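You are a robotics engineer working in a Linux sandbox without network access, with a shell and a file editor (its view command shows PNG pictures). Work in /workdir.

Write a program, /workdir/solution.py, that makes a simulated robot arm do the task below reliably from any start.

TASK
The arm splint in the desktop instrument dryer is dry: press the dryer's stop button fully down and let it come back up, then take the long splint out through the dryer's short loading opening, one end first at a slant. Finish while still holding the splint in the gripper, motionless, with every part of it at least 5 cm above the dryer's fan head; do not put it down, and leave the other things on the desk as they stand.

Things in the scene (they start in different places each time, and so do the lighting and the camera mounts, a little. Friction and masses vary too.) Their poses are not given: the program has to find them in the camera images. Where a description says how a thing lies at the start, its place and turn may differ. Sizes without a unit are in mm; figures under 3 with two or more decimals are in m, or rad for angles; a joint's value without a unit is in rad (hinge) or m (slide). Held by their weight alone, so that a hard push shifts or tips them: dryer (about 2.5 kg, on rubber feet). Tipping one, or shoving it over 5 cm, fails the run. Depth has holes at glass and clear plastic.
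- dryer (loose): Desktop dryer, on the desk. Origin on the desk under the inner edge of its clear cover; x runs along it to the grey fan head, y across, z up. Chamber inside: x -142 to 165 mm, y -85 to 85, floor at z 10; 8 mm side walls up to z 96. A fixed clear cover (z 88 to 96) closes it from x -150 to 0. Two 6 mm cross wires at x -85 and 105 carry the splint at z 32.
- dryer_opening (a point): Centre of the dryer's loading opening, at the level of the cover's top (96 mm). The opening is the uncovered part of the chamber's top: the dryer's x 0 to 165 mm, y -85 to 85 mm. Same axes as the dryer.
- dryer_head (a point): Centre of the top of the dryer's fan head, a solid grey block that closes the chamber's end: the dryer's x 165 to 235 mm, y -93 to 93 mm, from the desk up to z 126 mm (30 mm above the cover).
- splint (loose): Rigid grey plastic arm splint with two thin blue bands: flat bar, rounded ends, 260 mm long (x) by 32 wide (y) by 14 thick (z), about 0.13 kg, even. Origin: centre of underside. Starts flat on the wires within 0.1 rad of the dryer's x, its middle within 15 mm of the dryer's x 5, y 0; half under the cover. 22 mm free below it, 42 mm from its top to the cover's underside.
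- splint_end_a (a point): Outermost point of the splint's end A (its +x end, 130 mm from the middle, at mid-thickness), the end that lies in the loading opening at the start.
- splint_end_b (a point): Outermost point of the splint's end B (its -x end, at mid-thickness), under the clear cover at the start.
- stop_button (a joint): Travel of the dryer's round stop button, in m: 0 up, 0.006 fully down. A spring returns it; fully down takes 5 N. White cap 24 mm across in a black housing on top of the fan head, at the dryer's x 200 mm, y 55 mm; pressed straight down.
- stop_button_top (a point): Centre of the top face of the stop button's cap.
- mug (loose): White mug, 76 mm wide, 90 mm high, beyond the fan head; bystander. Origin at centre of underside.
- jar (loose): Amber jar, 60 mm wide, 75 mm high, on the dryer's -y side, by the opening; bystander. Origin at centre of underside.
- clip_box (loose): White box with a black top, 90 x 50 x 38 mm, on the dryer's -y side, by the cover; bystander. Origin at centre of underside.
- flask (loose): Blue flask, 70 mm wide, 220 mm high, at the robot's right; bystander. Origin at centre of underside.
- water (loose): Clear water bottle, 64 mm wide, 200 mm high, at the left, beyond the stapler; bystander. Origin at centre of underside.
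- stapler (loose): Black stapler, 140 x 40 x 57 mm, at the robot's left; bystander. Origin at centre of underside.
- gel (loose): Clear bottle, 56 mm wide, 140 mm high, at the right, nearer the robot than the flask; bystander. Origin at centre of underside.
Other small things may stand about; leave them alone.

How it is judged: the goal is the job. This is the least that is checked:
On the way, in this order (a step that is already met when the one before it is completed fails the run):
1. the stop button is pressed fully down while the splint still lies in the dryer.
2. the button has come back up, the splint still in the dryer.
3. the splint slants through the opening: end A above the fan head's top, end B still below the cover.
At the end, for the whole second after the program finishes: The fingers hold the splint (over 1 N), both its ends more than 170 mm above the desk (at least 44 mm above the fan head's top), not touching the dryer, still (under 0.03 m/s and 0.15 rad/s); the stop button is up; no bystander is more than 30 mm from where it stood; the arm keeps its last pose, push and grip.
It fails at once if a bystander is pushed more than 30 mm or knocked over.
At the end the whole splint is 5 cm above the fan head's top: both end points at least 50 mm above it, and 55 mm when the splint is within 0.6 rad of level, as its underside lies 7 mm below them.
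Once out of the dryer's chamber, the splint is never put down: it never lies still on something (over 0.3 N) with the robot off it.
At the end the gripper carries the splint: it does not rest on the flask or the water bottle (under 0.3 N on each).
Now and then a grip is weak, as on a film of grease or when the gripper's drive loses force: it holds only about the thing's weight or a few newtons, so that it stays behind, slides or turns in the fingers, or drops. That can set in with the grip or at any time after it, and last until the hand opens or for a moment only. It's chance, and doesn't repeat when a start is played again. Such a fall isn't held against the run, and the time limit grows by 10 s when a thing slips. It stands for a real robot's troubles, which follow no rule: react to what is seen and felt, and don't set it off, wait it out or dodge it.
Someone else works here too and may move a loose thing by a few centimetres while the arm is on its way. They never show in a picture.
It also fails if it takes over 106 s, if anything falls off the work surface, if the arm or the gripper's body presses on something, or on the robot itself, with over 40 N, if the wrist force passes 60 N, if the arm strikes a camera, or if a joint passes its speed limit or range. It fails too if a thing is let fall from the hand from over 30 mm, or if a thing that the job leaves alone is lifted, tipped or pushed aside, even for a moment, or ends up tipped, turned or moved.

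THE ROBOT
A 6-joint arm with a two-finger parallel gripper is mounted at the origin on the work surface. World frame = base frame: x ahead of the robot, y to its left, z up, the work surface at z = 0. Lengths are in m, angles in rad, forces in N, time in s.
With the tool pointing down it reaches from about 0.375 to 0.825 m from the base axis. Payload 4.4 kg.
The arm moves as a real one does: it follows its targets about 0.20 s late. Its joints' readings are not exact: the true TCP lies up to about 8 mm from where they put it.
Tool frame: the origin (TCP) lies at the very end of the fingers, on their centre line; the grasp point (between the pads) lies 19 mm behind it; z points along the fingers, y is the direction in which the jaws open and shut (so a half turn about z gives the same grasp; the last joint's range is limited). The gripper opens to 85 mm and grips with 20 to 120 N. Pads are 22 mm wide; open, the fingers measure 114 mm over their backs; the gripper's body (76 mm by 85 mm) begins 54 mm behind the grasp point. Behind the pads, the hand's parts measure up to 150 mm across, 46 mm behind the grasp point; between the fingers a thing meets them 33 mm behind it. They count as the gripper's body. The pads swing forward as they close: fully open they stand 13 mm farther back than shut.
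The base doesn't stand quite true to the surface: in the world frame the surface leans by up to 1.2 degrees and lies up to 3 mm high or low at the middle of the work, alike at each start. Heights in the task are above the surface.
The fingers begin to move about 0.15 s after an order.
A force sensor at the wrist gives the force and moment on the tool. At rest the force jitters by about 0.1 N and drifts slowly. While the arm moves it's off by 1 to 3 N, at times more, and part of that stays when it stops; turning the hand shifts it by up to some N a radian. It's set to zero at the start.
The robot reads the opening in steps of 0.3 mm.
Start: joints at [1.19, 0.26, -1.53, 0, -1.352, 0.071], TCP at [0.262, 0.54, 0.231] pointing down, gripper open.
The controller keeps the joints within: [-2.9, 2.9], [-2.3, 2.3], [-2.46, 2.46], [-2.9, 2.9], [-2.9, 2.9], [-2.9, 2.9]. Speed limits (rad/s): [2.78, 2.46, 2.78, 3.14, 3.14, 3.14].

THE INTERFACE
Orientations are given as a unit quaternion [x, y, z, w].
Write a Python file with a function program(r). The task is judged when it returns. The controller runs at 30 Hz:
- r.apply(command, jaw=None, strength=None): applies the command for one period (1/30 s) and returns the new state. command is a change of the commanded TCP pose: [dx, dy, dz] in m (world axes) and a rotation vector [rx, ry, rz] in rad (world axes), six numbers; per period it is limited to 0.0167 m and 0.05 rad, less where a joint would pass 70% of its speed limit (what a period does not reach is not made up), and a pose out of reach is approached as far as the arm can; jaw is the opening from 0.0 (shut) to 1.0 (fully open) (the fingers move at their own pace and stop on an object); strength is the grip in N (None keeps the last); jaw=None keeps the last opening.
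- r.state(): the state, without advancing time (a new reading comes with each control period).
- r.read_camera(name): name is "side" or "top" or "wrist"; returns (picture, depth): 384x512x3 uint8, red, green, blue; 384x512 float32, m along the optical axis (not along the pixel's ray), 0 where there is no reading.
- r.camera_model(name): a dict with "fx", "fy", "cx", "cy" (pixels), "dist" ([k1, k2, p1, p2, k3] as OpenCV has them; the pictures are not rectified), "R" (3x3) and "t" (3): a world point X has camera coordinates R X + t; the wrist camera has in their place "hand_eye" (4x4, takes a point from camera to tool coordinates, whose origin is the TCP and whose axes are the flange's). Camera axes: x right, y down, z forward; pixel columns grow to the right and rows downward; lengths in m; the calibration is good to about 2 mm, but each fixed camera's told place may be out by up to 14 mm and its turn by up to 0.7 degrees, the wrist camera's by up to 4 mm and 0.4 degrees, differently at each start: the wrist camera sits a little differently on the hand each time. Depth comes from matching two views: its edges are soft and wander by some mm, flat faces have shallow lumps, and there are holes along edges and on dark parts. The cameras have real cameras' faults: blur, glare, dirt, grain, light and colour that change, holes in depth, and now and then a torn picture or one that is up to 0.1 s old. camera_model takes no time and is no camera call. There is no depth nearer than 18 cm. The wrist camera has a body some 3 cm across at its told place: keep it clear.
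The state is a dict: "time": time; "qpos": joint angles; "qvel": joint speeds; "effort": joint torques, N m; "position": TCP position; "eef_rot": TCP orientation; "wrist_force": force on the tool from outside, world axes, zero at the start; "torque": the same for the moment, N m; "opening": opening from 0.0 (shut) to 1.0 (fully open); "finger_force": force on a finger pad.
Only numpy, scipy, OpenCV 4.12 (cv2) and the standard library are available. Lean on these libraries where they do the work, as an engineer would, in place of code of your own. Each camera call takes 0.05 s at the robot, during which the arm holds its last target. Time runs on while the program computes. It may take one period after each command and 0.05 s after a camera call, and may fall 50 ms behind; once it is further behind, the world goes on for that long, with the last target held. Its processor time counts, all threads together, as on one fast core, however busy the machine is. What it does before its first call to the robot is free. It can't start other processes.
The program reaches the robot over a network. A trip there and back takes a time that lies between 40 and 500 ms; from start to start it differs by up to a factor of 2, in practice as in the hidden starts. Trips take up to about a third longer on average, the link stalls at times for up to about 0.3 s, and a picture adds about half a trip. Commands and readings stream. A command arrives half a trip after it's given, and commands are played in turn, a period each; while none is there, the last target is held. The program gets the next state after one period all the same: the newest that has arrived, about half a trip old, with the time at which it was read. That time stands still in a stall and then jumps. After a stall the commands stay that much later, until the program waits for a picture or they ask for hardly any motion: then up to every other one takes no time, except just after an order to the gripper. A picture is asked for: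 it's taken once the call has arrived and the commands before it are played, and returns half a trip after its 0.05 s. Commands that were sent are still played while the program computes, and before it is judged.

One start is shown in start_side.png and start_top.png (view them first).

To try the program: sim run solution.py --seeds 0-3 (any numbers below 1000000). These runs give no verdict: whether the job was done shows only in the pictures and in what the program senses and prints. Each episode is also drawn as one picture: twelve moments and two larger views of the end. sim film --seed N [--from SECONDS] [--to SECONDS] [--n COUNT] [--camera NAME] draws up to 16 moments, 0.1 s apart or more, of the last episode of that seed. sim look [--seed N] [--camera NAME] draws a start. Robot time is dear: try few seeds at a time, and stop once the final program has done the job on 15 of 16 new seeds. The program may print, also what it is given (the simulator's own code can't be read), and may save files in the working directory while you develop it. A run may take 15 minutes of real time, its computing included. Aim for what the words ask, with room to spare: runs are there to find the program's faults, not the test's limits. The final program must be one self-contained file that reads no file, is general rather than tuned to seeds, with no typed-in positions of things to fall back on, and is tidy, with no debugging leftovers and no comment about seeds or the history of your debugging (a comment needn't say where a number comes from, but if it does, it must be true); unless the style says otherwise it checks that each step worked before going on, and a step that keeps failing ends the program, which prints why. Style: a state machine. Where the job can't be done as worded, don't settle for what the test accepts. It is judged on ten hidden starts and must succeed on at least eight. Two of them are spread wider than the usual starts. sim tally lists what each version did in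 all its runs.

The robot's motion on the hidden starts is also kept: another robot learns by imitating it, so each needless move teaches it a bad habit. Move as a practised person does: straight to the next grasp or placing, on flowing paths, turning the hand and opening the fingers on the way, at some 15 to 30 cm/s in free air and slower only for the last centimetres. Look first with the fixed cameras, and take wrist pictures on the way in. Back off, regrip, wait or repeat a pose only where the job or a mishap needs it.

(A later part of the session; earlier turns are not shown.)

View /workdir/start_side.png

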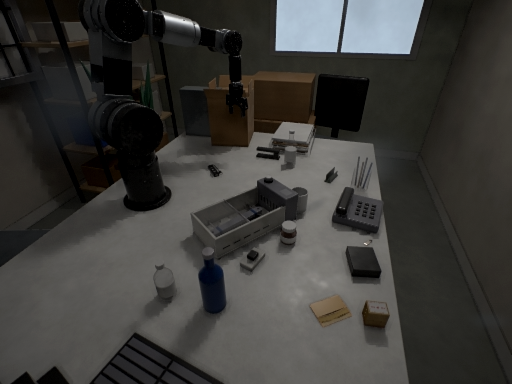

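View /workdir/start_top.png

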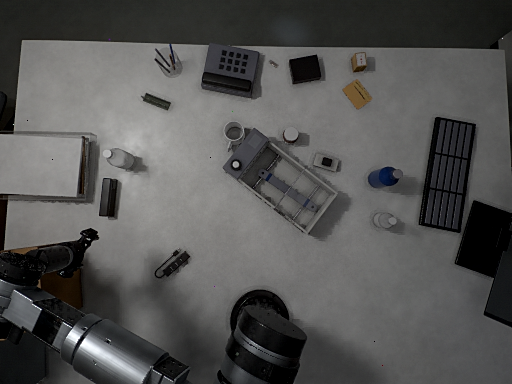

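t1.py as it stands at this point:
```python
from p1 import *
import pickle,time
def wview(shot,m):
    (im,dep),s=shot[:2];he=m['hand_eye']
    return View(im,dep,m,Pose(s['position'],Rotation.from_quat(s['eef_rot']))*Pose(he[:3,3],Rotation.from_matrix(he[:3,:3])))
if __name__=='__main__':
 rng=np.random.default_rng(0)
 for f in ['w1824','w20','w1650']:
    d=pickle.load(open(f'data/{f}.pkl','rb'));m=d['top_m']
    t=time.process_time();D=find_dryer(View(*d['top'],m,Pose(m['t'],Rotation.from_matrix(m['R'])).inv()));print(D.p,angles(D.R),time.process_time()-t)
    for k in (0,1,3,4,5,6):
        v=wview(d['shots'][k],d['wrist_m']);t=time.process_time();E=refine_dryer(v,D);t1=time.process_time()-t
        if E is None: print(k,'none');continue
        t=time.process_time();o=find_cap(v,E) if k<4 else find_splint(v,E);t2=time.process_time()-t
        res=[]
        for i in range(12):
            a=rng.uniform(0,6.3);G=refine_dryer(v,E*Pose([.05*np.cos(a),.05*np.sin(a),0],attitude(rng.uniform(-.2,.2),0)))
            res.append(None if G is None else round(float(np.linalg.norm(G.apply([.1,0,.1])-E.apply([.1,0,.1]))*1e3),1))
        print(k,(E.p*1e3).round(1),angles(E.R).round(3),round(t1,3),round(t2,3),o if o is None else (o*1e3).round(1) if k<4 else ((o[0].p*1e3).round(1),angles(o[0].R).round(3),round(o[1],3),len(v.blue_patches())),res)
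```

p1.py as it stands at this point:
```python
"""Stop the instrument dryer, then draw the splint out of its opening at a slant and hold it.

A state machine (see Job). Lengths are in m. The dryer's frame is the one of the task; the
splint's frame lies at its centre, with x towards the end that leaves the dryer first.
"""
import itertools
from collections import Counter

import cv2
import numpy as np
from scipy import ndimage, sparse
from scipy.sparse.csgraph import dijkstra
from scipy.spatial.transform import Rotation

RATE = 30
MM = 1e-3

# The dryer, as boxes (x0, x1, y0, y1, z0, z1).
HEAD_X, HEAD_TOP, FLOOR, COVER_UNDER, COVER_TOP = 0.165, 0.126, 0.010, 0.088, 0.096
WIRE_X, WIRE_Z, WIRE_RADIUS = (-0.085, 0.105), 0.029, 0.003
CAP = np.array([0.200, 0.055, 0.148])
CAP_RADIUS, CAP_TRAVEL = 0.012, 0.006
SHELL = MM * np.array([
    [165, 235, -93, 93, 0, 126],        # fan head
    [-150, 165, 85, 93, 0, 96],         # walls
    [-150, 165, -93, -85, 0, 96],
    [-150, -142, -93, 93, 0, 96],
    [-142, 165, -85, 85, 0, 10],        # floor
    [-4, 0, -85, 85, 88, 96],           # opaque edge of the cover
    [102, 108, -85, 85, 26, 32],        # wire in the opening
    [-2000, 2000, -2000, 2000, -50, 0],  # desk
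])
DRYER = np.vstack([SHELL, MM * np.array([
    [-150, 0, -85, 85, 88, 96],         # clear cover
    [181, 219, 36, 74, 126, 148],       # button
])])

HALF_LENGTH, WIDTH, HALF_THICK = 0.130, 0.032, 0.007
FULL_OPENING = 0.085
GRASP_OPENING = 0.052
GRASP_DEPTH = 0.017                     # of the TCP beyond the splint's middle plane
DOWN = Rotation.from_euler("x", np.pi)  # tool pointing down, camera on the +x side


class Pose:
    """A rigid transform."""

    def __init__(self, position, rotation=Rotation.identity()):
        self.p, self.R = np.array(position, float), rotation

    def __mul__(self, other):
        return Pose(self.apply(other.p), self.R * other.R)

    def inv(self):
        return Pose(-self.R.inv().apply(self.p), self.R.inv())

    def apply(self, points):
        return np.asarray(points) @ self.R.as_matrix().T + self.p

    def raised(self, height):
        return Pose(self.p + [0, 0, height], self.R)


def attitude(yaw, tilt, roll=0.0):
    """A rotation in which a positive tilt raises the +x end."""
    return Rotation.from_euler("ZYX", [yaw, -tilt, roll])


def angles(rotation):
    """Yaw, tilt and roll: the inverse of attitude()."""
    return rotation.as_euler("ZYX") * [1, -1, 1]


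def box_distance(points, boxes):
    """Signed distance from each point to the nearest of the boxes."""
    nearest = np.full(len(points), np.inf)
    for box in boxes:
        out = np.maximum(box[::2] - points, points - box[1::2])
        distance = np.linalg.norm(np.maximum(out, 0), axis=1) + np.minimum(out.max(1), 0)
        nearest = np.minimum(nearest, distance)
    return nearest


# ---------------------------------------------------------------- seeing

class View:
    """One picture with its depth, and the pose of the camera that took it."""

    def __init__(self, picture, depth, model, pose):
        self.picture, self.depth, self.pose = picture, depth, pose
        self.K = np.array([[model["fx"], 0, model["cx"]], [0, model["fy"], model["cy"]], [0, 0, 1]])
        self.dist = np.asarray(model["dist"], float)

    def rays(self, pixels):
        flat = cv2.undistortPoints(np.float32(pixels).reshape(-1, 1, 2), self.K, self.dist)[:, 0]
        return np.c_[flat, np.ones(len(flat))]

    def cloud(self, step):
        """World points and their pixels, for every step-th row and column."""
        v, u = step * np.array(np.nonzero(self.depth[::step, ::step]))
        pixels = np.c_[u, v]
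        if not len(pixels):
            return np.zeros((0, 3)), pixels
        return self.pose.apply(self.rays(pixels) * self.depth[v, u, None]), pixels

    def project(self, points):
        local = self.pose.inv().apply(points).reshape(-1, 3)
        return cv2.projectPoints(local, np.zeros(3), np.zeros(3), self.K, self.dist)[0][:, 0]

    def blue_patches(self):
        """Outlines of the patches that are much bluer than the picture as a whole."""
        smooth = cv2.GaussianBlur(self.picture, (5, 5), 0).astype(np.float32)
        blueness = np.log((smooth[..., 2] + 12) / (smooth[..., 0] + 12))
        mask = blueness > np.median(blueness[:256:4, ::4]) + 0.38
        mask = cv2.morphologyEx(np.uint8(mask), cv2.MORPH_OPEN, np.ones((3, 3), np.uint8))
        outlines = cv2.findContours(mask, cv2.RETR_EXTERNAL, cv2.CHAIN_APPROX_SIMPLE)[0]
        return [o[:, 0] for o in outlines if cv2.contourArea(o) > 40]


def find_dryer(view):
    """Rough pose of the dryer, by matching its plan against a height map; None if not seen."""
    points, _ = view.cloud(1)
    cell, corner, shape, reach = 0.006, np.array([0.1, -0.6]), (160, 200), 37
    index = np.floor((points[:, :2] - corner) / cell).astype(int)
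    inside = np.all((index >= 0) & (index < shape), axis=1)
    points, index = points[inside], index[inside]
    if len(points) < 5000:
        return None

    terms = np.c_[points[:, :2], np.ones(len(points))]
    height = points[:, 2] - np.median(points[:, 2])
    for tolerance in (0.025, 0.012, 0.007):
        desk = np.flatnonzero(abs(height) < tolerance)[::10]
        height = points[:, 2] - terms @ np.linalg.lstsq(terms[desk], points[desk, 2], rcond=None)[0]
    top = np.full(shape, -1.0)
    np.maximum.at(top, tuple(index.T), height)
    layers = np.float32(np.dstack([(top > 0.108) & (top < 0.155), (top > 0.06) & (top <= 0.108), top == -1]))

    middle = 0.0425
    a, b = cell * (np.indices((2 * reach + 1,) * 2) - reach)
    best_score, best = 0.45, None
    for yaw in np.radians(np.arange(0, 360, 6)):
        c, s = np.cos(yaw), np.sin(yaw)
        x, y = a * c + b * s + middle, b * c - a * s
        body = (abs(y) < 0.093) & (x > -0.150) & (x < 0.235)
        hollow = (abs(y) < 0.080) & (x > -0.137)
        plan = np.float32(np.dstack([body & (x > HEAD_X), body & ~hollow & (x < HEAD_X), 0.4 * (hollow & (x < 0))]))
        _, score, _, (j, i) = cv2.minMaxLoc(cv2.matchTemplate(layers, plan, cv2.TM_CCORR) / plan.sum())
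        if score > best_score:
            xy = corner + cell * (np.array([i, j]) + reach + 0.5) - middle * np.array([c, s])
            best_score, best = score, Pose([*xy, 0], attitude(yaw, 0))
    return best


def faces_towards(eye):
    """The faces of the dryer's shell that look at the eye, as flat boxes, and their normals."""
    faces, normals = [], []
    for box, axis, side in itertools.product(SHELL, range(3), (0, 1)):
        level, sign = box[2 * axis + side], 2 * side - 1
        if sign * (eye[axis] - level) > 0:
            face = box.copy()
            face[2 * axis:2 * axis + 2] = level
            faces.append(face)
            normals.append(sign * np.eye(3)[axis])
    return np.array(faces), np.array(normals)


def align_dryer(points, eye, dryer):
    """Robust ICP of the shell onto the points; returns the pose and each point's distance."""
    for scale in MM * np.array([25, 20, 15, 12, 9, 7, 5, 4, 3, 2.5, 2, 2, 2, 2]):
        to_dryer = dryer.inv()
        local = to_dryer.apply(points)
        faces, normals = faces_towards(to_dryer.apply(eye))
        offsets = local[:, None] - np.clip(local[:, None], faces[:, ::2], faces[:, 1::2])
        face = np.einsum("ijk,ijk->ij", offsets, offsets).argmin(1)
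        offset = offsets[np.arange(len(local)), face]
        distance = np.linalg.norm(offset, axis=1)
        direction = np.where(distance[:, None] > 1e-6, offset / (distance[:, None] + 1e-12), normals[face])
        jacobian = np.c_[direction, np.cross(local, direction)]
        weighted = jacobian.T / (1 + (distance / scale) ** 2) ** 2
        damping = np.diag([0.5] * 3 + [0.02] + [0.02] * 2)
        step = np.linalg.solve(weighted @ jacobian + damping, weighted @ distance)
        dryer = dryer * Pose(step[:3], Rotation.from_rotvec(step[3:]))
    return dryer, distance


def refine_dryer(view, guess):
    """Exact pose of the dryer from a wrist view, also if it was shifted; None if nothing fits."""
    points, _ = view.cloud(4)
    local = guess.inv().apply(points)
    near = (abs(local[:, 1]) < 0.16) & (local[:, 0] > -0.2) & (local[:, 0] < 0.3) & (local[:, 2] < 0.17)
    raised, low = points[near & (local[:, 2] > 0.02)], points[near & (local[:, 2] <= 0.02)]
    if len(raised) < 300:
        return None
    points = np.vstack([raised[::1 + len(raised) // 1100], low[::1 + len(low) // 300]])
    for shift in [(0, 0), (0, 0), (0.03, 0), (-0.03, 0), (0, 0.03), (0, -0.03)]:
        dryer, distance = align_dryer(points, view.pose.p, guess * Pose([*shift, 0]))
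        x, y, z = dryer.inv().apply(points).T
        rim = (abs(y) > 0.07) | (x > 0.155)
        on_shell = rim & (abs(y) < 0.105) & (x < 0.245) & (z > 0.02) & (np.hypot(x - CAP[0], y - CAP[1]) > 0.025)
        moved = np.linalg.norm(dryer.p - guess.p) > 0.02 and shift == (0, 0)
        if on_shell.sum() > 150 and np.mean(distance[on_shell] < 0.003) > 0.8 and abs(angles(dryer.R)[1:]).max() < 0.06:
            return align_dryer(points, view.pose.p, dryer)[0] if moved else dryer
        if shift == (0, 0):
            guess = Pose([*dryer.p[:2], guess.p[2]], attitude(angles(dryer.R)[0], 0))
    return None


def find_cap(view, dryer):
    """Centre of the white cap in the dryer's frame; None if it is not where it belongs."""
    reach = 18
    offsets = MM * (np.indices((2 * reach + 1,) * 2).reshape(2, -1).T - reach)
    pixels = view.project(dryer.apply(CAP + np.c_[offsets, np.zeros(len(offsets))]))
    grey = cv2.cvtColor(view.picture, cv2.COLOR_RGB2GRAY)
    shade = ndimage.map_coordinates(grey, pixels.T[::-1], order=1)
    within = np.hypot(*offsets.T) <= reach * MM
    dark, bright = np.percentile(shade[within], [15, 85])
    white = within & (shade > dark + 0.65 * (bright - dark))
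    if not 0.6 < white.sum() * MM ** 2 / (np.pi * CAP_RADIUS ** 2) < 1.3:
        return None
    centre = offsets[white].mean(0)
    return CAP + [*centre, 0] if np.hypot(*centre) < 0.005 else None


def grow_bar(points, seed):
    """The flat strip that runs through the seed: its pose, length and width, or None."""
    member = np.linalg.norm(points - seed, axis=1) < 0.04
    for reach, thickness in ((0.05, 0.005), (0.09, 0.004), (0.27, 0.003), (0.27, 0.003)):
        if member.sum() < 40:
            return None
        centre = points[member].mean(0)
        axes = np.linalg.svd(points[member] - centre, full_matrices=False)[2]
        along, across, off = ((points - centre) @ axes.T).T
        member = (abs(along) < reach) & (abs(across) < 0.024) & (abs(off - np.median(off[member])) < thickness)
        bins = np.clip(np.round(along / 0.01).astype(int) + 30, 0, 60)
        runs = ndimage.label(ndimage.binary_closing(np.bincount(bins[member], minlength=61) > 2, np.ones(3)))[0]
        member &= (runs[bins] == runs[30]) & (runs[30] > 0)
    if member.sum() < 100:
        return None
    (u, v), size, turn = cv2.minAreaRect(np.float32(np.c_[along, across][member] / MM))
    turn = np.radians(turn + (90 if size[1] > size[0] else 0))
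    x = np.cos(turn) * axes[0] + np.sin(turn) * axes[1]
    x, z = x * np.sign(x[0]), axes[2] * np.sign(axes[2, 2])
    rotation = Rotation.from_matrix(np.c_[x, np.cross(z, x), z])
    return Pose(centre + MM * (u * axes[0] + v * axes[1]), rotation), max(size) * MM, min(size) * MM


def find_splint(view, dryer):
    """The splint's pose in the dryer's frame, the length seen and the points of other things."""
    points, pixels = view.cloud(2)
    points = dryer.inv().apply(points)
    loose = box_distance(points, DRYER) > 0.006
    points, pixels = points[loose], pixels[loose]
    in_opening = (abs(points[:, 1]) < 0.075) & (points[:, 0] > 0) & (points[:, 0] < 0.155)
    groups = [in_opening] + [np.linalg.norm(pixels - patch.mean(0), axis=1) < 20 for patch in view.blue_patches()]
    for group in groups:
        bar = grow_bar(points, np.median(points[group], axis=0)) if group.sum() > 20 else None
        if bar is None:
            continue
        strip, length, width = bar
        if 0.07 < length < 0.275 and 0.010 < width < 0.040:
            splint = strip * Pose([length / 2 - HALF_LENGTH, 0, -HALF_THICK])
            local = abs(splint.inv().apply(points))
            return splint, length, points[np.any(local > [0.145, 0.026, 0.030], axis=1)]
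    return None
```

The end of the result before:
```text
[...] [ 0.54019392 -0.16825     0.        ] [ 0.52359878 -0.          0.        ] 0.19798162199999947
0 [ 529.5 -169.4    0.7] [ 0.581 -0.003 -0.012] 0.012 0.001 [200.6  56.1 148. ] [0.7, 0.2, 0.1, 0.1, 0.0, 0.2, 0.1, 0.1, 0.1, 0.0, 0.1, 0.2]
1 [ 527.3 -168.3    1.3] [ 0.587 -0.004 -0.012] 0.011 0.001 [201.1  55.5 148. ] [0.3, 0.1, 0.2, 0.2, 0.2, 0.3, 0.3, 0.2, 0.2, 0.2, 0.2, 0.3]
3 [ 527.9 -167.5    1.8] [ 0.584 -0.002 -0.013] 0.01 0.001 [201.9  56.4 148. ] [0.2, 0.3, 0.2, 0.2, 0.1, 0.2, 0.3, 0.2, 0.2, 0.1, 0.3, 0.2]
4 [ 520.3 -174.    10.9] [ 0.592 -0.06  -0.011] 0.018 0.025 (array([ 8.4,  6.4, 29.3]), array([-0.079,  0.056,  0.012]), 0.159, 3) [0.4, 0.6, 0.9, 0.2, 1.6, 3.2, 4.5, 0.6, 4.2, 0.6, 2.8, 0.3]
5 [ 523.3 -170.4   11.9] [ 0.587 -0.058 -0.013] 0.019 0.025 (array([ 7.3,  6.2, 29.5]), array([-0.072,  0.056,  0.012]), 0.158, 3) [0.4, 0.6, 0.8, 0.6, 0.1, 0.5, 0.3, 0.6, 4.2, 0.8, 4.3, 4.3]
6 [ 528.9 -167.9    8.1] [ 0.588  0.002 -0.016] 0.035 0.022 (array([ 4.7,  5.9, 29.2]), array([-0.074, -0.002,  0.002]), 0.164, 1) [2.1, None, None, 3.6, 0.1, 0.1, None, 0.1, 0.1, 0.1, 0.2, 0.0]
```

```bash
cd /workdir; python3 - <<'E'
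s=open('p1.py').read()
s=s.replace("""    [102, 108, -85, 85, 26, 32],        # wire in the opening
    [-2000, 2000, -2000, 2000, -50, 0],  # desk
])
DRYER = np.vstack([SHELL, MM * np.array([
""","""    [-999, 999, 93, 999, -50, 0],       # desk round about
    [-999, 999, -999, -93, -50, 0],
    [235, 999, -93, 93, -50, 0],
    [-999, -150, -93, 93, -50, 0],
])
DRYER = np.vstack([SHELL, MM * np.array([
    [102, 108, -85, 85, 26, 32],        # wire in the opening
""")
a=s.index("def align_dryer");b=s.index("def find_cap")
s=s[:a]+'''def align_dryer(points, eye, dryer, scales):
    """Robust ICP of the shell onto the points; returns the pose and each point's distance.

    While the scale is coarse, the dryer only slides and turns on the desk.
    """
    for scale in MM * np.array(scales):
        to_dryer = dryer.inv()
        local = to_dryer.apply(points)
        faces, normals = faces_towards(to_dryer.apply(eye))
        offsets = local[:, None] - np.clip(local[:, None], faces[:, ::2], faces[:, 1::2])
        face = np.einsum("ijk,ijk->ij", offsets, offsets).argmin(1)
        offset = offsets[np.arange(len(local)), face]
        distance = np.linalg.norm(offset, axis=1)
        direction = np.where(distance[:, None] > 1e-6, offset / (distance[:, None] + 1e-12), normals[face])
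        jacobian = np.c_[direction, np.cross(local, direction)]
        weighted = jacobian.T / (1 + (distance / scale) ** 2) ** 2
        stiff = 1e4 if scale > 0.008 else 1
        damping = np.diag([0.5, 0.5, 0.5 * stiff, 0.02 * stiff, 0.02 * stiff, 0.02])
        step = np.linalg.solve(weighted @ jacobian + damping, weighted @ distance)
        dryer = dryer * Pose(step[:3], Rotation.from_rotvec(step[3:]))
    return dryer, distance


def refine_dryer(view, guess):
    """Exact pose of the dryer from a wrist view, also if it was shifted; None if nothing fits."""
    points, _ = view.cloud(4)
    x, y, z = guess.inv().apply(points).T
    near = (abs(y) < 0.16) & (x > -0.2) & (x < 0.3) & (z < 0.17)
    content = (abs(y) < 0.045) & (x < 0.13) & (z > 0.025) & (z < 0.07)
    raised, low = points[near & ~content & (z > 0.02)], points[near & (z <= 0.02)]
    if len(raised) < 300:
        return None
    points = np.vstack([raised[::1 + len(raised) // 1100], low[::1 + len(low) // 400]])
    scales = (30, 25, 20, 15, 12, 9, 7, 6, 5, 4, 3, 2)
    fits = [align_dryer(points, view.pose.p, guess * Pose([*shift, 0]), scales)
            for shift in ((0, 0), (0.03, 0), (-0.03, 0), (0, 0.03), (0, -0.03))]
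    dryer, _ = min(fits, key=lambda fit: np.minimum(fit[1], 0.004).sum())
    dryer, distance = align_dryer(points, view.pose.p, dryer, (5, 4, 3, 2, 2, 2))
    x, y, z = dryer.inv().apply(points).T
    on_shell = ((abs(y) > 0.07) | (x > 0.155)) & (abs(y) < 0.105) & (x < 0.245) & (z > 0.02) & (z < 0.132)
    upright = abs(angles(dryer.R)[1:]).max() < 0.045
    return dryer if upright and on_shell.sum() > 150 and np.mean(distance[on_shell] < 0.003) > 0.7 else None


'''+s[b:]
open('p1.py','w').write(s)
E
OMP_NUM_THREADS=1 OPENBLAS_NUM_THREADS=1 python3 t1.py
```

```text
[ 0.53419392 -0.18025     0.        ] [ 0.52359878 -0.          0.        ] 0.185949823
0 [ 532.  -181.7    3. ] [ 0.529 -0.002 -0.005] 0.056 0.002 [200.4  55.7 148. ] [0.2, 0.1, 0.2, 0.1, 0.1, 0.2, 0.2, 0.3, 0.1, 0.3, 0.2, 0.2]
1 [ 528.8 -179.6    2.7] [ 0.528 -0.001 -0.004] 0.057 0.001 [200.7  56.2 148. ] [0.1, 0.2, 0.2, 0.2, 0.2, 0.1, 0.2, 0.2, 0.2, 0.1, 0.2, 0.1]
3 [ 529.4 -180.2    3.2] [ 0.532 -0.004 -0.005] 0.05 0.001 [200.7  55.8 148. ] [0.1, 0.1, 0.2, 0.3, 0.2, 0.1, 0.2, 0.1, 0.3, 0.2, 0.2, 0.2]
4 [ 524.1 -183.4    1.2] [ 0.535 -0.004 -0.002] 0.047 0.029 (array([ 8.8, 10.4, 39. ]), array([0.035, 0.001, 0.006]), 0.161, 2) [0.2, 0.1, 0.1, 0.2, 0.1, 0.1, 0.2, 0.1, 0.2, 0.2, 0.2, 0.2]
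5 [ 529.  -180.     3.8] [ 0.533 -0.003 -0.007] 0.048 0.029 (array([ 7.9, 10.3, 38.9]), array([0.036, 0.001, 0.006]), 0.159, 2) [0.1, 0.1, 0.1, 0.1, 0.1, 0.1, 0.1, 0.1, 0.0, 0.1, 0.1, 0.1]
6 [ 531.3 -180.     0.6] [ 0.533  0.002 -0.008] 0.053 0.026 (array([ 8.4, 10.1, 39. ]), array([ 0.037, -0.   ,  0.005]), 0.167, 1) [0.1, 0.1, 0.1, 0.1, 0.1, 0.1, 0.1, 0.1, 0.1, 0.1, 0.1, 0.1]
[ 0.55186678 -0.0014199   0.        ] [ 1.25663706 -0.          0.        ] 0.19383482900000004
0 [ 5.639e+02 -1.630e+01 -2.000e-01] [ 1.282 -0.009 -0.005] 0.053 0.001 [200.2  55.7 148. ] [0.1, 0.1, 0.2, 0.2, 0.0, 0.3, 0.1, 0.3, 0.1, 0.2, 0.4, 0.1]
1 [561. -15.   1.] [ 1.278 -0.009 -0.005] 0.053 0.001 [200.2  55.6 148. ] [0.1, 0.1, 0.1, 0.1, 0.2, 0.1, 0.2, 0.1, 0.2, 0.1, 0.1, 0.2]
3 [561.  -15.1   1.3] [ 1.275 -0.01  -0.005] 0.06 0.001 None [0.3, 0.1, 0.0, 0.1, 0.1, 0.2, 0.3, 0.1, 0.4, 0.2, 0.1, 0.2]
4 [560.9 -22.1   0.9] [ 1.28  -0.01  -0.005] 0.057 0.03 (array([ 0.4, -2.1, 38.9]), array([-0.012, -0.   ,  0.005]), 0.152, 2) [0.1, 0.0, 0.1, 0.1, 0.1, 0.1, 0.1, 0.3, 0.1, 0.1, 0.1, 0.1]
5 [560.  -15.7   1.2] [ 1.275 -0.009 -0.005] 0.055 0.029 (array([-0. , -1.8, 38.9]), array([-0.012,  0.   , -0.   ]), 0.151, 3) [0.0, 0.0, 0.1, 0.1, 0.1, 0.1, 0.0, 0.1, 0.1, 0.1, 0.0, 0.1]
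6 [561.9 -15.2  -3.2] [ 1.277 -0.009 -0.007] 0.049 0.026 (array([ 0.8, -2.1, 38.9]), array([-0.008,  0.001, -0.003]), 0.15, 1) [0.1, 0.1, 0.0, 0.1, 0.1, 0.1, 0.1, 0.1, 0.0, 0.0, 0.0, 0.1]
[ 0.54019392 -0.16825     0.        ] [ 0.52359878 -0.          0.        ] 0.18563080300000045
0 [ 529.6 -169.4    0.8] [ 0.582 -0.003 -0.013] 0.062 0.001 [200.5  55.9 148. ] [0.2, 0.1, 0.0, 0.1, 0.1, 0.2, 0.1, 0.1, 0.1, 0.1, 0.1, 0.1]
1 [ 527.7 -168.1    1. ] [ 0.588 -0.003 -0.012] 0.06 0.001 [200.9  55.6 148. ] [0.3, 0.1, 0.3, 0.1, 0.1, 0.1, 0.2, 0.1, 0.1, 0.1, 0.1, 0.1]
3 [ 527.7 -167.2    1.9] [ 0.584 -0.002 -0.013] 0.05 0.001 [201.7  56.2 148. ] [0.2, 0.2, 0.1, 0.2, 0.2, 0.2, 0.2, 0.1, 0.2, 0.1, 0.1, 0.3]
4 [ 524.5 -171.1    0.6] [ 0.591 -0.003 -0.011] 0.05 0.03 (array([ 5.2,  6.2, 39. ]), array([-0.077, -0.001,  0.008]), 0.159, 3) [0.0, 0.1, 0.1, 0.1, 0.2, 0.1, 0.0, 0.1, 0.1, 0.1, 0.0, 0.1]
5 [ 527.3 -167.7    1.9] [ 0.587 -0.002 -0.012] 0.051 0.031 (array([ 4.,  6., 39.]), array([-0.071,  0.   ,  0.006]), 0.158, 3) [0.1, 0.1, 0.1, 0.0, 0.0, 0.0, 0.1, 0.1, 0.1, 0.1, 0.0, 0.1]
6 [ 529.  -167.9   -1.9] [ 0.588  0.001 -0.015] 0.054 0.026 (array([ 4.6,  5.9, 39.1]), array([-0.073, -0.001,  0.001]), 0.164, 1) [0.1, 0.1, 0.1, 0.1, 0.0, 0.0, 0.0, 0.0, 0.0, 0.0, 0.2, 0.1]
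```

```bash
cd /workdir; cat > p2.py <<'E'

# ---------------------------------------------------------------- planning

def clearance(x, z, tilt):
    """Room between the gripped splint and the dryer, seen from the side."""
    c, s = np.cos(tilt), np.sin(tilt)

    def to_rectangle(u, v, u0, u1, v0, v1):
        du, dv = np.maximum(u0 - u, u - u1), np.maximum(v0 - v, v - v1)
        return np.hypot(np.maximum(du, 0), np.maximum(dv, 0)) + np.minimum(np.maximum(du, dv), 0)

    def from_edge(edge_x, edge_z, outline=(-HALF_LENGTH, HALF_LENGTH, -HALF_THICK, HALF_THICK)):
        dx, dz = edge_x - x, edge_z - z
        return to_rectangle(dx * c + dz * s, dz * c - dx * s, *outline)

    fingertips = (0.01, 0.08, -GRASP_DEPTH, 0)
    gaps = [from_edge(cover_x, cover_z) for cover_x in np.arange(0, -0.15, -0.015) for cover_z in (COVER_UNDER, COVER_TOP)]
    gaps += [from_edge(wire_x, WIRE_Z) - WIRE_RADIUS for wire_x in WIRE_X]
    gaps += [from_edge(HEAD_X, HEAD_TOP), from_edge(HEAD_X, HEAD_TOP, fingertips)]
    for u, v in itertools.product((-HALF_LENGTH, HALF_LENGTH), (-HALF_THICK, HALF_THICK)):
        corner_x, corner_z = x + u * c - v * s, z + u * s + v * c
        gaps += [corner_z - FLOOR,
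                 to_rectangle(corner_x, corner_z, HEAD_X, 0.235, -1, HEAD_TOP),
                 to_rectangle(corner_x, corner_z, -0.15, 0, COVER_UNDER, COVER_TOP)]
    return np.minimum.reduce(gaps)


class ExitMap:
    """The roomiest way out for every (x, z, tilt) of the splint's centre in the dryer."""

    SCALE = np.array([1, 1, HALF_LENGTH])   # a tilt counts as far as it moves the ends
    CELL = 0.0025

    def __init__(self):
        axes = [np.arange(low * k, high * k, self.CELL) / k
                for (low, high), k in zip(((-0.02, 0.17), (0.015, 0.31), (0, 1.0)), self.SCALE)]
        grid = np.stack(np.meshgrid(*axes, indexing="ij"), -1)
        room = clearance(*np.moveaxis(grid, -1, 0))
        free = room > 0
        self.states = grid[free]
        number = np.full(free.shape, -1, np.int32)
        number[free] = np.arange(len(self.states))
        padded = np.pad(number, 1, constant_values=-1)
        cost = np.float32(1 + (0.02 / (room[free] + 0.001)) ** 2)
        rows, columns, weights = [], [], []
        for move in itertools.product((-1, 0, 1), repeat=3):
            if move > (0, 0, 0):
                neighbour = padded[tuple(slice(1 + m, 1 + m + n) for m, n in zip(move, free.shape))][free]
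                here = np.int32(np.flatnonzero(neighbour >= 0))
                rows.append(here)
                columns.append(neighbour[here])
                weights.append((cost[here] + cost[neighbour[here]]) * np.float32(np.linalg.norm(move)))
        graph = sparse.csr_matrix((np.concatenate(weights), (np.concatenate(rows), np.concatenate(columns))),
                                  shape=(len(cost),) * 2)
        _, z, tilt = self.states.T
        out = np.flatnonzero(z - HALF_LENGTH * np.sin(tilt) >= HOLD_HEIGHT)
        total, self.next, _ = dijkstra(graph, directed=False, indices=out, return_predecessors=True, min_only=True)
        self.reachable = np.flatnonzero(np.isfinite(total))
        self.tree = cKDTree(self.states[self.reachable] * self.SCALE)

    def route(self, start):
        """A smooth run of (x, z, tilt) from the start to the holding height."""
        node = self.reachable[self.tree.query(start * self.SCALE)[1]]
        route = [start]
        while node >= 0:
            route.append(self.states[node])
            node = self.next[node]
        route = np.array(route)
        for _ in range(300):
            route[1:-1] += 0.25 * np.diff(route, 2, axis=0)
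            for axis, nudge in enumerate(np.diag(0.0005 / self.SCALE)):
                pass
        return route

E
sed -i 's/^from scipy.spatial.transform/from scipy.spatial import cKDTree\nfrom scipy.spatial.transform/; s/^FULL_OPENING/HOLD_HEIGHT = HEAD_TOP + 0.080          # of the lower end when the job is done\nFULL_OPENING/' p1.py
cat > t2.py <<'E'
exec(open('p1.py').read()+open('p2.py').read())
import time,resource
t=time.time();M=ExitMap();print(time.time()-t,len(M.states),resource.getrusage(0).ru_maxrss/1e3)
def raw(start):
    node = M.reachable[M.tree.query(start * M.SCALE)[1]];r=[start]
    while node>=0: r.append(M.states[node]);node=M.next[node]
    return np.array(r)
for st in ([.005,.039,0],):
    r=raw(np.array(st))
    for q in r[::3]: print((q[:2]*1e3).round(1),np.degrees(q[2]).round(1),(clearance(*q)*1e3).round(1))
    for sg in (2,3,5):
        q=ndimage.gaussian_filter1d(r,sg,axis=0,mode='nearest');print(sg,clearance(*q[8:].T).min())
E
python3 t2.py
```

```text
0.6498749256134033 283578 389.616
[ 5. 39.] 0.0 -0.0
[ 5. 45.] 0.0 6.0
[ 5.  52.5] 0.0 13.5
[10. 60.] 2.2 17.3
[15. 65.] 5.5 16.2
[20. 70.] 8.8 13.9
[25. 75.] 12.1 11.0
[30. 80.] 15.4 7.8
[32.5 85. ] 18.7 5.3
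[40. 90.] 22.0 6.1
[47.5 90. ] 25.3 10.8
[55.  92.5] 27.5 14.2
[62.5 97.5] 29.7 15.8
[ 70.  102.5] 32.0 17.7
[ 77.5 110. ] 35.3 19.2
[ 85. 115.] 36.4 21.6
[ 92.5 122.5] 39.7 24.1
[100. 130.] 41.9 28.0
[107.5 137.5] 43.0 30.1
[115. 145.] 43.0 29.7
[122.5 152.5] 43.0 29.5
[130. 160.] 43.0 32.2
[137.5 167.5] 39.7 33.0
[142.5 175. ] 36.4 34.5
[142.5 182.5] 33.1 36.6
[142.5 190. ] 29.7 40.6
[142.5 197.5] 26.4 47.4
[142.5 205. ] 23.1 57.5
[142.5 212.5] 19.8 69.6
[142.5 220. ] 16.5 81.0
[142.5 227.5] 13.2 87.7
2 0.004023228624463971
3 0.003345533529049754
5 0.0020685875425457178
```

```bash
cd /workdir; python3 - <<'E'
s=open('p2.py').read()
s=s.replace("((-0.02, 0.17), (0.015, 0.31), (0, 1.0))","((-0.02, 0.19), (0.015, 0.2), (0, 1.0))")
s=s.replace("""        cost = np.float32(1 + (0.02 / (room[free] + 0.001)) ** 2)
""","""        steep = np.maximum(self.states[:, 2] - 0.55, 0)
        cost = np.float32(1 + (0.02 / (room[free] + 0.001)) ** 2 + 20 * steep)
""")
s=s.replace("""        _, z, tilt = self.states.T
        out = np.flatnonzero(z - HALF_LENGTH * np.sin(tilt) >= HOLD_HEIGHT)
""","""        room_above = np.minimum.accumulate(room[:, ::-1], axis=1)[:, ::-1]
        low_end = self.states[:, 1] - HALF_LENGTH * np.sin(self.states[:, 2])
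        low_end_x = self.states[:, 0] - HALF_LENGTH * np.cos(self.states[:, 2])
        out = np.flatnonzero((room_above[free] > 0.02) & ((low_end_x > 0) | (low_end > COVER_TOP)))
""")
a=s.index("        route = np.array(route)")
s=s[:a]+'''        x, z, tilt = route[-1]
        top = max(HOLD_HEIGHT + HALF_LENGTH * np.sin(tilt), z + 0.02)
        route = resample(np.array(route + [(x, top, tilt)]) * self.SCALE, 0.008) / MM
        nudges = 0.1 * np.vstack([np.zeros(3), np.eye(3)])[:, None]

        def strain(inner):
            """Bending of the route plus its nearness to the dryer, in mm, and the gradient."""
            inner = inner.reshape(-1, 3)
            bend = np.diff(np.vstack([route[0], inner, route[-1]]), 2, axis=0)
            room = clearance(*np.moveaxis((inner + nudges) * MM / self.SCALE, -1, 0)) / MM
            nearness = 60 * np.exp(-room / 4)
            drift = inner - route[1:-1]
            gradient = (2 * np.diff(np.pad(bend, ((1, 1), (0, 0))), 2, axis=0) + 0.01 * drift
                        + (nearness[1:] - nearness[0]).T / 0.1)
            return np.sum(bend ** 2) + 0.005 * np.sum(drift ** 2) + nearness[0].sum(), gradient.ravel()

        inner = minimize(strain, route[1:-1].ravel(), jac=True, method="L-BFGS-B", options={"maxfun": 40}).x
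        return np.vstack([route[0], inner.reshape(-1, 3), route[-1]]) * MM / self.SCALE


def resample(line, spacing):
    """Evenly spaced points along a polyline, both ends included."""
    run = np.r_[0, np.cumsum(np.linalg.norm(np.diff(line, axis=0), axis=1))]
    at = np.linspace(0, run[-1], max(3, int(run[-1] / spacing) + 2))
    return np.column_stack([np.interp(at, run, column) for column in line.T])


def hand_boxes(opening):
    """The gripper and its camera as boxes in the tool frame, drawn out backwards."""
    gap = opening / 2 / MM
    finger = np.array([[-11, 11, gap, gap + 15, -40, 0], [-14, 14, gap, gap + 25, -55, -36],
                       [-19, 19, gap - 5, gap + 33, -75, -52]])
    other = finger[:, [0, 1, 3, 2, 4, 5]] * [1, 1, -1, -1, 1, 1]
    body = [[-14, 14, -68, 68, -300, -75], [-38, 38, -43, 43, -300, -73], [38, 95, -31, 9, -300, -122]]
    return MM * np.vstack([finger, other, body])


def dryer_points(spacing=0.005):
    """Points on the tops of the dryer's parts, which is where a hand from above meets it."""
    tops = []
    for x0, x1, y0, y1, _, z in DRYER[DRYER[:, 5] > 0]:
        x, y = np.meshgrid(*(np.linspace(a, b, int((b - a) / spacing) + 2) for a, b in ((x0, x1), (y0, y1))))
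        tops.append(np.c_[x.ravel(), y.ravel(), np.full(x.size, z)])
    y, z = np.meshgrid(np.arange(-0.085, 0.085, spacing), np.arange(FLOOR, HEAD_TOP, spacing))
    return np.vstack(tops + [np.c_[np.full(y.size, HEAD_X), y.ravel(), z.ravel()]])


def choose_grasp(splint, others):
    """The free tool pose nearest the splint's centre of mass, in the dryer's frame; or None."""
    yaw, tilt, _ = angles(splint.R)
    obstacles = np.vstack([dryer_points(), others[::4]])
    obstacles = obstacles[np.linalg.norm(obstacles[:, :2] - splint.p[:2], axis=1) < 0.22]
    boxes = hand_boxes(GRASP_OPENING)
    options = itertools.product(np.arange(-0.06, 0.095, 0.005), (0, 0.25, 0.5), (0, -0.15, 0.15, -0.3, 0.3))
    options = sorted(options, key=lambda o: abs(o[0]) + 0.12 * o[1] + 0.4 * abs(o[2]))
    best_room, best = 0.002, None
    for along, upright, roll in options:
        if abs(tilt) - upright > 0.6 or upright > abs(tilt) + 0.1:
            continue
        hand = attitude(yaw, tilt - np.sign(tilt) * upright, roll)
        centre = splint.apply([along, 0, 0])
        below = FLOOR if box_distance(centre[None] * [1, 1, 0], SHELL[:5])[0] <= 0 else 0
        tool = Pose(centre, hand) * Pose([0, 0, -min(GRASP_DEPTH, centre[2] - below - 0.004)], DOWN)
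        local = tool.inv().apply(obstacles)
        local = local[(abs(local[:, 0] - 0.028) < 0.08) & (abs(local[:, 1]) < 0.08) & (local[:, 2] < -0.004)]
        room = box_distance(local, boxes).min(initial=1)
        if room > best_room:
            best_room, best = room, tool
        if room > 0.007:
            break
    return best

'''
open('p2.py','w').write(s)
E
sed -i 's/^from scipy.sparse.csgraph/from scipy.optimize import minimize\nfrom scipy.sparse.csgraph/' p1.py
cat > t2.py <<'E'
exec(open('p1.py').read()+open('p2.py').read())
import time,resource
t=time.time();M=ExitMap();print(time.time()-t,len(M.states),resource.getrusage(0).ru_maxrss/1e3)
ims=[]
for st in ([.005,.039,0],[-.01,.039,0],[.03,.039,0],[.07,.085,.55],[.12,.1,.75],[.03,.032,.11],[.08,.122,.18],[.05,.06,.33]):
    t=time.time();r=M.route(np.array(st));t=time.time()-t
    d=resample(r*M.SCALE,.001)/M.SCALE;c=clearance(*d.T)
    t1=time.time();g=choose_grasp(Pose([st[0],0,st[1]],attitude(0.05,st[2])),np.zeros((0,3)))
    print(st,round(t,3),len(r),(c[12:].min()*1e3).round(1),r[-1].round(3),g and (g.p.round(3),angles(g.R*DOWN).round(2)),round(time.time()-t1,3))
    if st[0]==.005:
        for q in r[:22]: print((q[:2]*1e3).round(1),np.degrees(q[2]).round(1),(clearance(*q)*1e3).round(1))
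    im=np.full((380,450,3),255,np.uint8);P=lambda x,z:(int(x*1e3+170),int(375-z*1e3))
    for b in DRYER[[0,3,4,10,11]]: cv2.rectangle(im,P(b[0],b[4]),P(b[1],b[5]),(0,0,0),1)
    cv2.circle(im,P(-.085,.029),3,0)
    for x,z,t in r[::2]: cv2.drawContours(im,[cv2.boxPoints((P(x,z),(260,14),-np.degrees(t))).astype(int)],0,(255,100,0),1);cv2.circle(im,P(x,z),2,(0,0,255),-1)
    ims.append(im)
cv2.imwrite('m.png',np.vstack([np.hstack(ims[:4]),np.hstack(ims[4:])]))
for y in (.01,.015,.02,.025,.035,.045):
    t1=time.time();g=choose_grasp(Pose([0.005,y,.039],attitude(0.1,0)),np.zeros((0,3)));print(y,g and (g.p.round(3),angles(g.R*DOWN).round(2)),round(time.time()-t1,3))
E
OPENBLAS_NUM_THREADS=1 python3 t2.py
```

View /workdir/m.png

```text
0.37656521797180176 126538 305.992
[0.005, 0.039, 0] 0.035 46 3.3 [0.127 0.285 0.654] (array([0.05 , 0.002, 0.022]), array([ 0.05, -0.  ,  0.  ])) 0.01
[ 5. 39.] 0.0 -0.0
[ 7.3 46.9] 0.5 7.2
[ 9.5 53.5] 1.3 12.3
[11.6 58.8] 2.6 15.4
[13.8 63. ] 4.2 16.6
[16.1 66.5] 6.1 16.1
[18.8 69.5] 8.1 14.0
[21.9 72.3] 10.3 12.3
[25.  75.3] 12.5 10.8
[28.  78.5] 14.6 9.2
[31.1 82.2] 16.8 7.4
[35.1 86.2] 19.2 4.8
[40.7 89.5] 22.2 6.2
[46.9 91.5] 25.1 9.7
[53.1 93.3] 27.4 12.7
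[58.8 95.6] 29.1 15.0
[64.1 98.6] 30.4 16.3
[ 69.3 102.2] 31.1 16.7
[ 74.9 106.3] 31.6 15.2
[ 80.8 110.6] 31.9 14.3
[ 87.2 114.8] 32.1 14.9
[ 93.7 118.9] 32.4 15.2
[-0.01, 0.039, 0] 0.025 47 3.6 [0.127 0.285 0.654] (array([0.05 , 0.003, 0.022]), array([ 0.05, -0.  ,  0.  ])) 0.014
[0.03, 0.039, 0] 0.026 45 4.0 [0.127 0.285 0.654] (array([0.05 , 0.001, 0.022]), array([ 0.05, -0.  ,  0.  ])) 0.004
[0.07, 0.085, 0.55] 0.02 31 11.8 [0.127 0.285 0.654] (array([0.079, 0.   , 0.071]), array([0.05, 0.55, 0.  ])) 0.001
[0.12, 0.1, 0.75] 0.02 27 6.1 [0.115 0.3   0.808] (array([0.128, 0.   , 0.085]), array([0.05, 0.5 , 0.  ])) 0.001
[0.03, 0.032, 0.11] 0.025 47 -4.3 [0.127 0.285 0.654] (array([0.057, 0.001, 0.018]), array([0.05, 0.11, 0.  ])) 0.005
[0.08, 0.122, 0.18] 0.019 15 8.4 [0.065 0.223 0.135] (array([0.083, 0.   , 0.105]), array([0.05, 0.18, 0.  ])) 0.001
[0.05, 0.06, 0.33] 0.029 38 0.8 [0.127 0.285 0.654] (array([0.065, 0.001, 0.047]), array([0.05, 0.33, 0.  ])) 0.003
0.01 (array([0.05 , 0.017, 0.022]), array([ 0.1 , -0.  ,  0.15])) 0.039
0.015 (array([0.05 , 0.022, 0.022]), array([ 0.1 , -0.  ,  0.15])) 0.037
0.02 (array([0.05 , 0.027, 0.022]), array([ 0.1 , -0.  ,  0.15])) 0.037
0.025 (array([0.044, 0.034, 0.023]), array([ 0.1, -0. ,  0.3])) 0.071
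0.035 None 0.087
0.045 None 0.084
```

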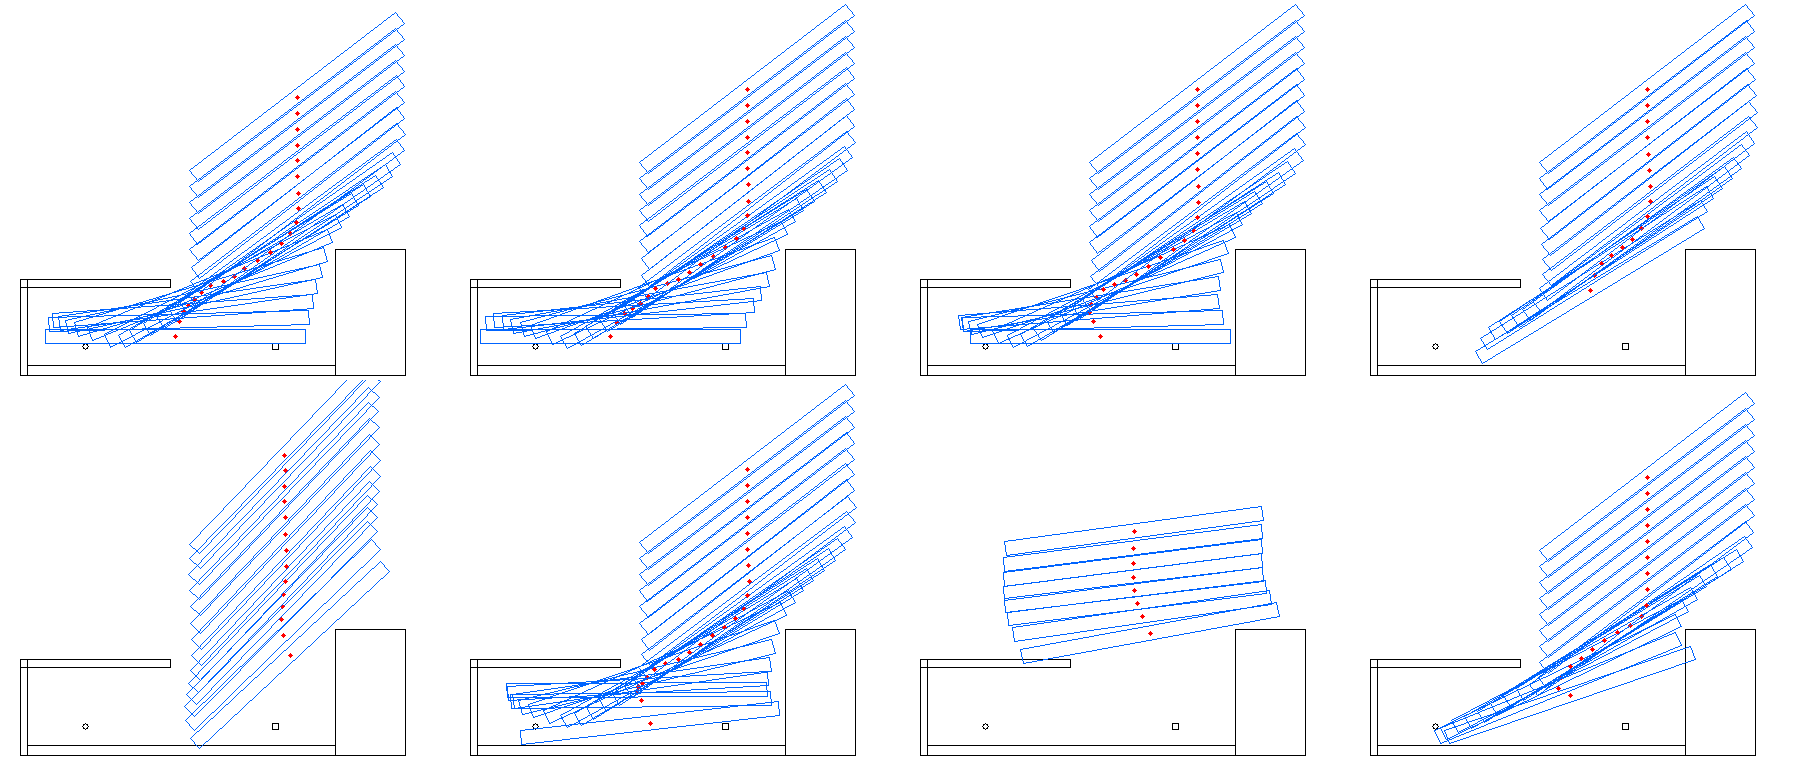

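```bash
cd /workdir; python3 - <<'E'
s=open('p2.py').read()
s=s.replace("free = room > 0\n","free = room > -0.003\n")
s=s.replace("(0.02 / (room[free] + 0.001)) ** 2 + 20 * steep)","(0.02 / (np.maximum(room[free], 0) + 0.001)) ** 2 + 20 * steep)\n        cost *= np.float32(1 + np.maximum(-room[free], 0) / MM)")
s=s.replace("* self.SCALE, 0.008)","* self.SCALE, 0.005)").replace("nearness = 60 * np.exp(-room / 4)","nearness = 25 * np.exp(-room / 4)").replace('"maxfun": 40','"maxfun": 80')
s=s.replace("""                       [-19, 19, gap - 5, gap + 33, -75, -52]])""","""                       [-19, 19, gap - 5, gap + 35, -75, -50]])""")
s=s.replace("""    body = [[-14, 14, -68, 68, -300, -75], [-38, 38, -43, 43, -300, -73], [38, 95, -31, 9, -300, -122]]""","""    body = [[-14, 14, -64, 64, -88, -75], [-14, 14, -68, 68, -300, -88], [-38, 38, -43, 43, -300, -73],
            [38, 95, -31, 9, -300, -122]]""")
s=s.replace("""    options = itertools.product(np.arange(-0.06, 0.095, 0.005), (0, 0.25, 0.5), (0, -0.15, 0.15, -0.3, 0.3))""","""    rolls = np.sign(splint.p[1] + 0.05 * np.sin(yaw)) * np.array([0, 0.08, 0.16, 0.28, 0.4, -0.16, -0.4])
    options = itertools.product(np.arange(-0.06, 0.095, 0.005), (0, 0.25, 0.5), rolls)""")
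s=s.replace("room > 0.007","room > 0.006")
open('p2.py','w').write(s)
E
sed -i 's/^GRASP_DEPTH = 0.017/GRASP_DEPTH = 0.016/' p1.py
OPENBLAS_NUM_THREADS=1 python3 t2.py | grep -v '^\[ *[0-9.]* *[0-9.]* *\] '
cat > p3.py <<'E'

# ---------------------------------------------------------------- moving

class Arm:
    """Streams smooth paths to the controller and keeps track of the commanded pose."""

    def __init__(self, robot):
        self.robot = robot
        self.state = robot.state()
        self.target = self.pose()

    def pose(self):
        return Pose(self.state["position"], Rotation.from_quat(self.state["eef_rot"]))

    def force(self):
        return np.array(self.state["wrist_force"])

    def gap(self):
        return self.state["opening"] * FULL_OPENING

    def step(self, target, opening=None, strength=None):
        command = np.r_[target.p - self.target.p, (target.R * self.target.R.inv()).as_rotvec()]
        self.state = self.robot.apply(command, None if opening is None else opening / FULL_OPENING, strength)
        self.target = target

    def hold(self, seconds):
        for _ in range(round(seconds * RATE)):
            self.step(self.target)

    def follow(self, legs, blend=0.5, opening=None, opening_after=0.0, stop=None):
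        """Run through the (pose, speed) legs with rounded corners; False if stop() cut it short."""
        start = previous = self.target
        times, knots = [0.0], [np.r_[start.p, 0, 0, 0]]
        for pose, speed in legs:
            turn = (pose.R * previous.R.inv()).magnitude()
            times.append(times[-1] + max(np.linalg.norm(pose.p - previous.p) / speed, turn / min(0.9, 7 * speed), 1e-4))
            knots.append(np.r_[pose.p, (pose.R * start.R.inv()).as_rotvec()])
            previous = pose
        ticks = np.arange(-blend / 2, times[-1] + blend / 2 + 1 / RATE, 1 / RATE)
        track = np.column_stack([np.interp(ticks, times, column) for column in np.transpose(knots)])
        window = np.hanning(2 * int(blend * RATE / 2) + 3)[1:-1]
        track = ndimage.convolve1d(track, window / window.sum(), axis=0, mode="nearest")
        for tick, point in enumerate(track[1:]):
            order = opening if tick == round(opening_after * RATE) else None
            self.step(Pose(point[:3], Rotation.from_rotvec(point[3:]) * start.R), order)
            if stop and stop():
                return False
        return True

    def look(self, camera):
        picture, depth = self.robot.read_camera(camera)
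        self.state = self.robot.state()
        model = self.robot.camera_model(camera)
        if camera == "wrist":
            mount = np.asarray(model["hand_eye"])
            pose = self.pose() * Pose(mount[:3, 3], Rotation.from_matrix(mount[:3, :3]))
        else:
            pose = Pose(model["t"], Rotation.from_matrix(model["R"])).inv()
        return View(picture, depth, model, pose)

E
cat > p4x.py <<'E'
def program(r):
    M=ExitMap();a=Arm(r);D=find_dryer(a.look('top'))
    look=D*Pose([.18,.055,.205],DOWN)
    mid=Pose((a.target.p+look.p)/2+[0,0,.04],a.target.R*Rotation.from_rotvec(.5*(a.target.R.inv()*look.R).as_rotvec()))
    a.follow([(mid,.28),(look,.25)],.7,opening=0);a.hold(.2)
    v=a.look('wrist');D=refine_dryer(v,D);cap=find_cap(v,D);print(D.p,cap)
    top=D*Pose(cap,DOWN);f0=a.force()
    a.follow([(top.raised(.008),.15),(top.raised(-.02),.005)],stop=lambda:(a.force()-f0)[2]>11)
    a.hold(1);print('capz',top.p[2],a.target.p[2],a.pose().p[2],a.force()-f0);a.look('wrist')
    a.follow([(top.raised(.003),.02),(top.raised(.025),.15),(D*Pose([.14,.025,.175],DOWN),.2),(D*Pose([.06,0,.145],DOWN),.18)],opening=GRASP_OPENING,opening_after=1);a.hold(.2)
    v=a.look('wrist');D=refine_dryer(v,D);S,L,o=find_splint(v,D);g=choose_grasp(S,o);print(D.p,S.p,angles(S.R),L,g.p,angles(g.R*DOWN))
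    G=D*g
    a.follow([(G*Pose([0,0,-.07]),.18),(G*Pose([0,0,-.025]),.15),(G,.07)],.4)
    a.step(a.target,0,80);a.hold(.8);a.look('wrist')
    yaw,tilt,_=angles(S.R);inh=S.inv()*g;R=M.route(np.array([S.p[0],S.p[2],tilt]))
    legs=[(D*Pose([x,S.p[1]*max(0,1-i/25),z],attitude(yaw*max(0,1-i/25),t))*inh,np.clip(clearance(x,z,t)*7,.05,.2)) for i,(x,z,t) in enumerate(R)]
    a.follow(legs,.3);a.hold(.5);a.look('wrist');a.look('side');a.hold(.5)
E
cat > harness.py <<'E'

import pickle as _pk, time as _tm
class _Rec:
    def __init__(s,r): s.r=r;s.log=[];s.shots=[];s.c=np.zeros(3)
    def apply(s,c,jaw=None,strength=None):
        st=s.r.apply(c,jaw,strength);s.c=s.c+np.array(c[:3]);s.log.append((dict(st),s.c.copy(),jaw));return st
    def state(s): return s.r.state()
    def camera_model(s,n): return s.r.camera_model(n)
    def read_camera(s,n):
        o=s.r.read_camera(n);s.shots.append((n,o,dict(s.r.state()),s.r.camera_model(n)));return o
_prog=program
def program(r):
    R=_Rec(r)
    try: _prog(R)
    finally:
        f='/workdir/data/r%08x.pkl'%(int(R.shots[0][1][0].astype(np.int64).sum()));_pk.dump((R.log,R.shots),open(f,'wb'));print('LOG',f)
E
cat p1.py p2.py p3.py p4x.py harness.py > dev.py; sim run dev.py --seeds 0-1
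```

```text
0.39272594451904297 145699 305.476
[0.005, 0.039, 0] 0.05 71 4.2 [0.132 0.279 0.596] (array([0.05 , 0.002, 0.023]), array([ 0.05, -0.  ,  0.  ])) 0.014
[-0.01, 0.039, 0] 0.052 73 3.9 [0.132 0.279 0.596] (array([0.05 , 0.003, 0.023]), array([ 0.05, -0.  ,  0.  ])) 0.022
[0.03, 0.039, 0] 0.049 71 3.9 [0.132 0.279 0.596] (array([0.05 , 0.001, 0.023]), array([ 0.05, -0.  ,  0.  ])) 0.005
[0.07, 0.085, 0.55] 0.046 48 13.4 [0.132 0.279 0.596] (array([0.078, 0.   , 0.071]), array([0.05, 0.55, 0.  ])) 0.002
[0.12, 0.1, 0.75] 0.046 42 7.0 [0.117 0.298 0.788] (array([0.128, 0.   , 0.086]), array([0.05, 0.5 , 0.  ])) 0.002
[0.03, 0.032, 0.11] 0.053 67 0.3 [0.132 0.279 0.596] (array([0.057, 0.001, 0.019]), array([0.05, 0.11, 0.  ])) 0.006
[0.08, 0.122, 0.18] 0.038 24 9.3 [0.065 0.223 0.135] (array([0.083, 0.   , 0.106]), array([0.05, 0.18, 0.  ])) 0.002
[0.05, 0.06, 0.33] 0.057 60 1.1 [0.132 0.279 0.596] (array([0.06 , 0.   , 0.046]), array([0.05, 0.33, 0.  ])) 0.002
0.01 (array([0.05 , 0.016, 0.023]), array([ 0.1 , -0.  ,  0.08])) 0.033
0.015 (array([0.05 , 0.021, 0.023]), array([ 0.1 , -0.  ,  0.08])) 0.034
0.02 (array([0.045, 0.027, 0.023]), array([ 0.1 , -0.  ,  0.16])) 0.054
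0.025 (array([0.044, 0.033, 0.024]), array([ 0.1 , -0.  ,  0.28])) 0.085
0.035 (array([0.039, 0.045, 0.024]), array([ 0.1, -0. ,  0.4])) 0.138
0.045 None 0.131
seed 0: ran (26.03 s, 0.47 s of it while the program computed)
  peaks (forces smoothed over 0.04 s; joint_speed as a share of its limit): {'wrist_N': 46.85, 'joint_speed': 0.19}
  printed:
    [ 0.530911   -0.18086273  0.00417492] [0.20069797 0.0551599  0.148     ]
    capz 0.15155044505249654 0.13909265364688278 0.1429254302519864 [-14.62852624   4.29466537  44.49748802]
    [ 0.52793882 -0.1800353   0.00233151] [0.00838577 0.01055004 0.03895673] [0.03019339 0.00040248 0.00319336] 0.1646154022216797 [0.04837398 0.01175779 0.02297283] [0.03019339 0.00040248 0.        ]
    LOG /workdir/data/r04acfc85.pkl
seed 1: ran (22.17 s, 0.5 s of it while the program computed)
  peaks (forces smoothed over 0.04 s; joint_speed as a share of its limit): {'wrist_N': 35.94, 'joint_speed': 0.19}
  printed:
    [ 0.56246152 -0.01498623  0.00119958] [0.20064583 0.05527083 0.148     ]
    capz 0.14733021857148734 0.13729658314107668 0.1401287413273744 [-13.21554109  -1.47820137  34.30118601]
    [ 0.56037343 -0.01584817  0.00111016] [ 0.00064103 -0.00305932  0.0389164 ] [-0.00141726  0.00207476  0.00291673] 0.15621662902832031 [ 0.04567408 -0.00312315  0.0230098 ] [-1.41725719e-03  2.07476486e-03 -4.44089210e-16]
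    LOG /workdir/data/r04d21b08.pkl
seed 0 drawn, picture: /workdir/pics/film_9_0.png
seed 1 drawn, picture: /workdir/pics/film_9_1.png
2 run
```

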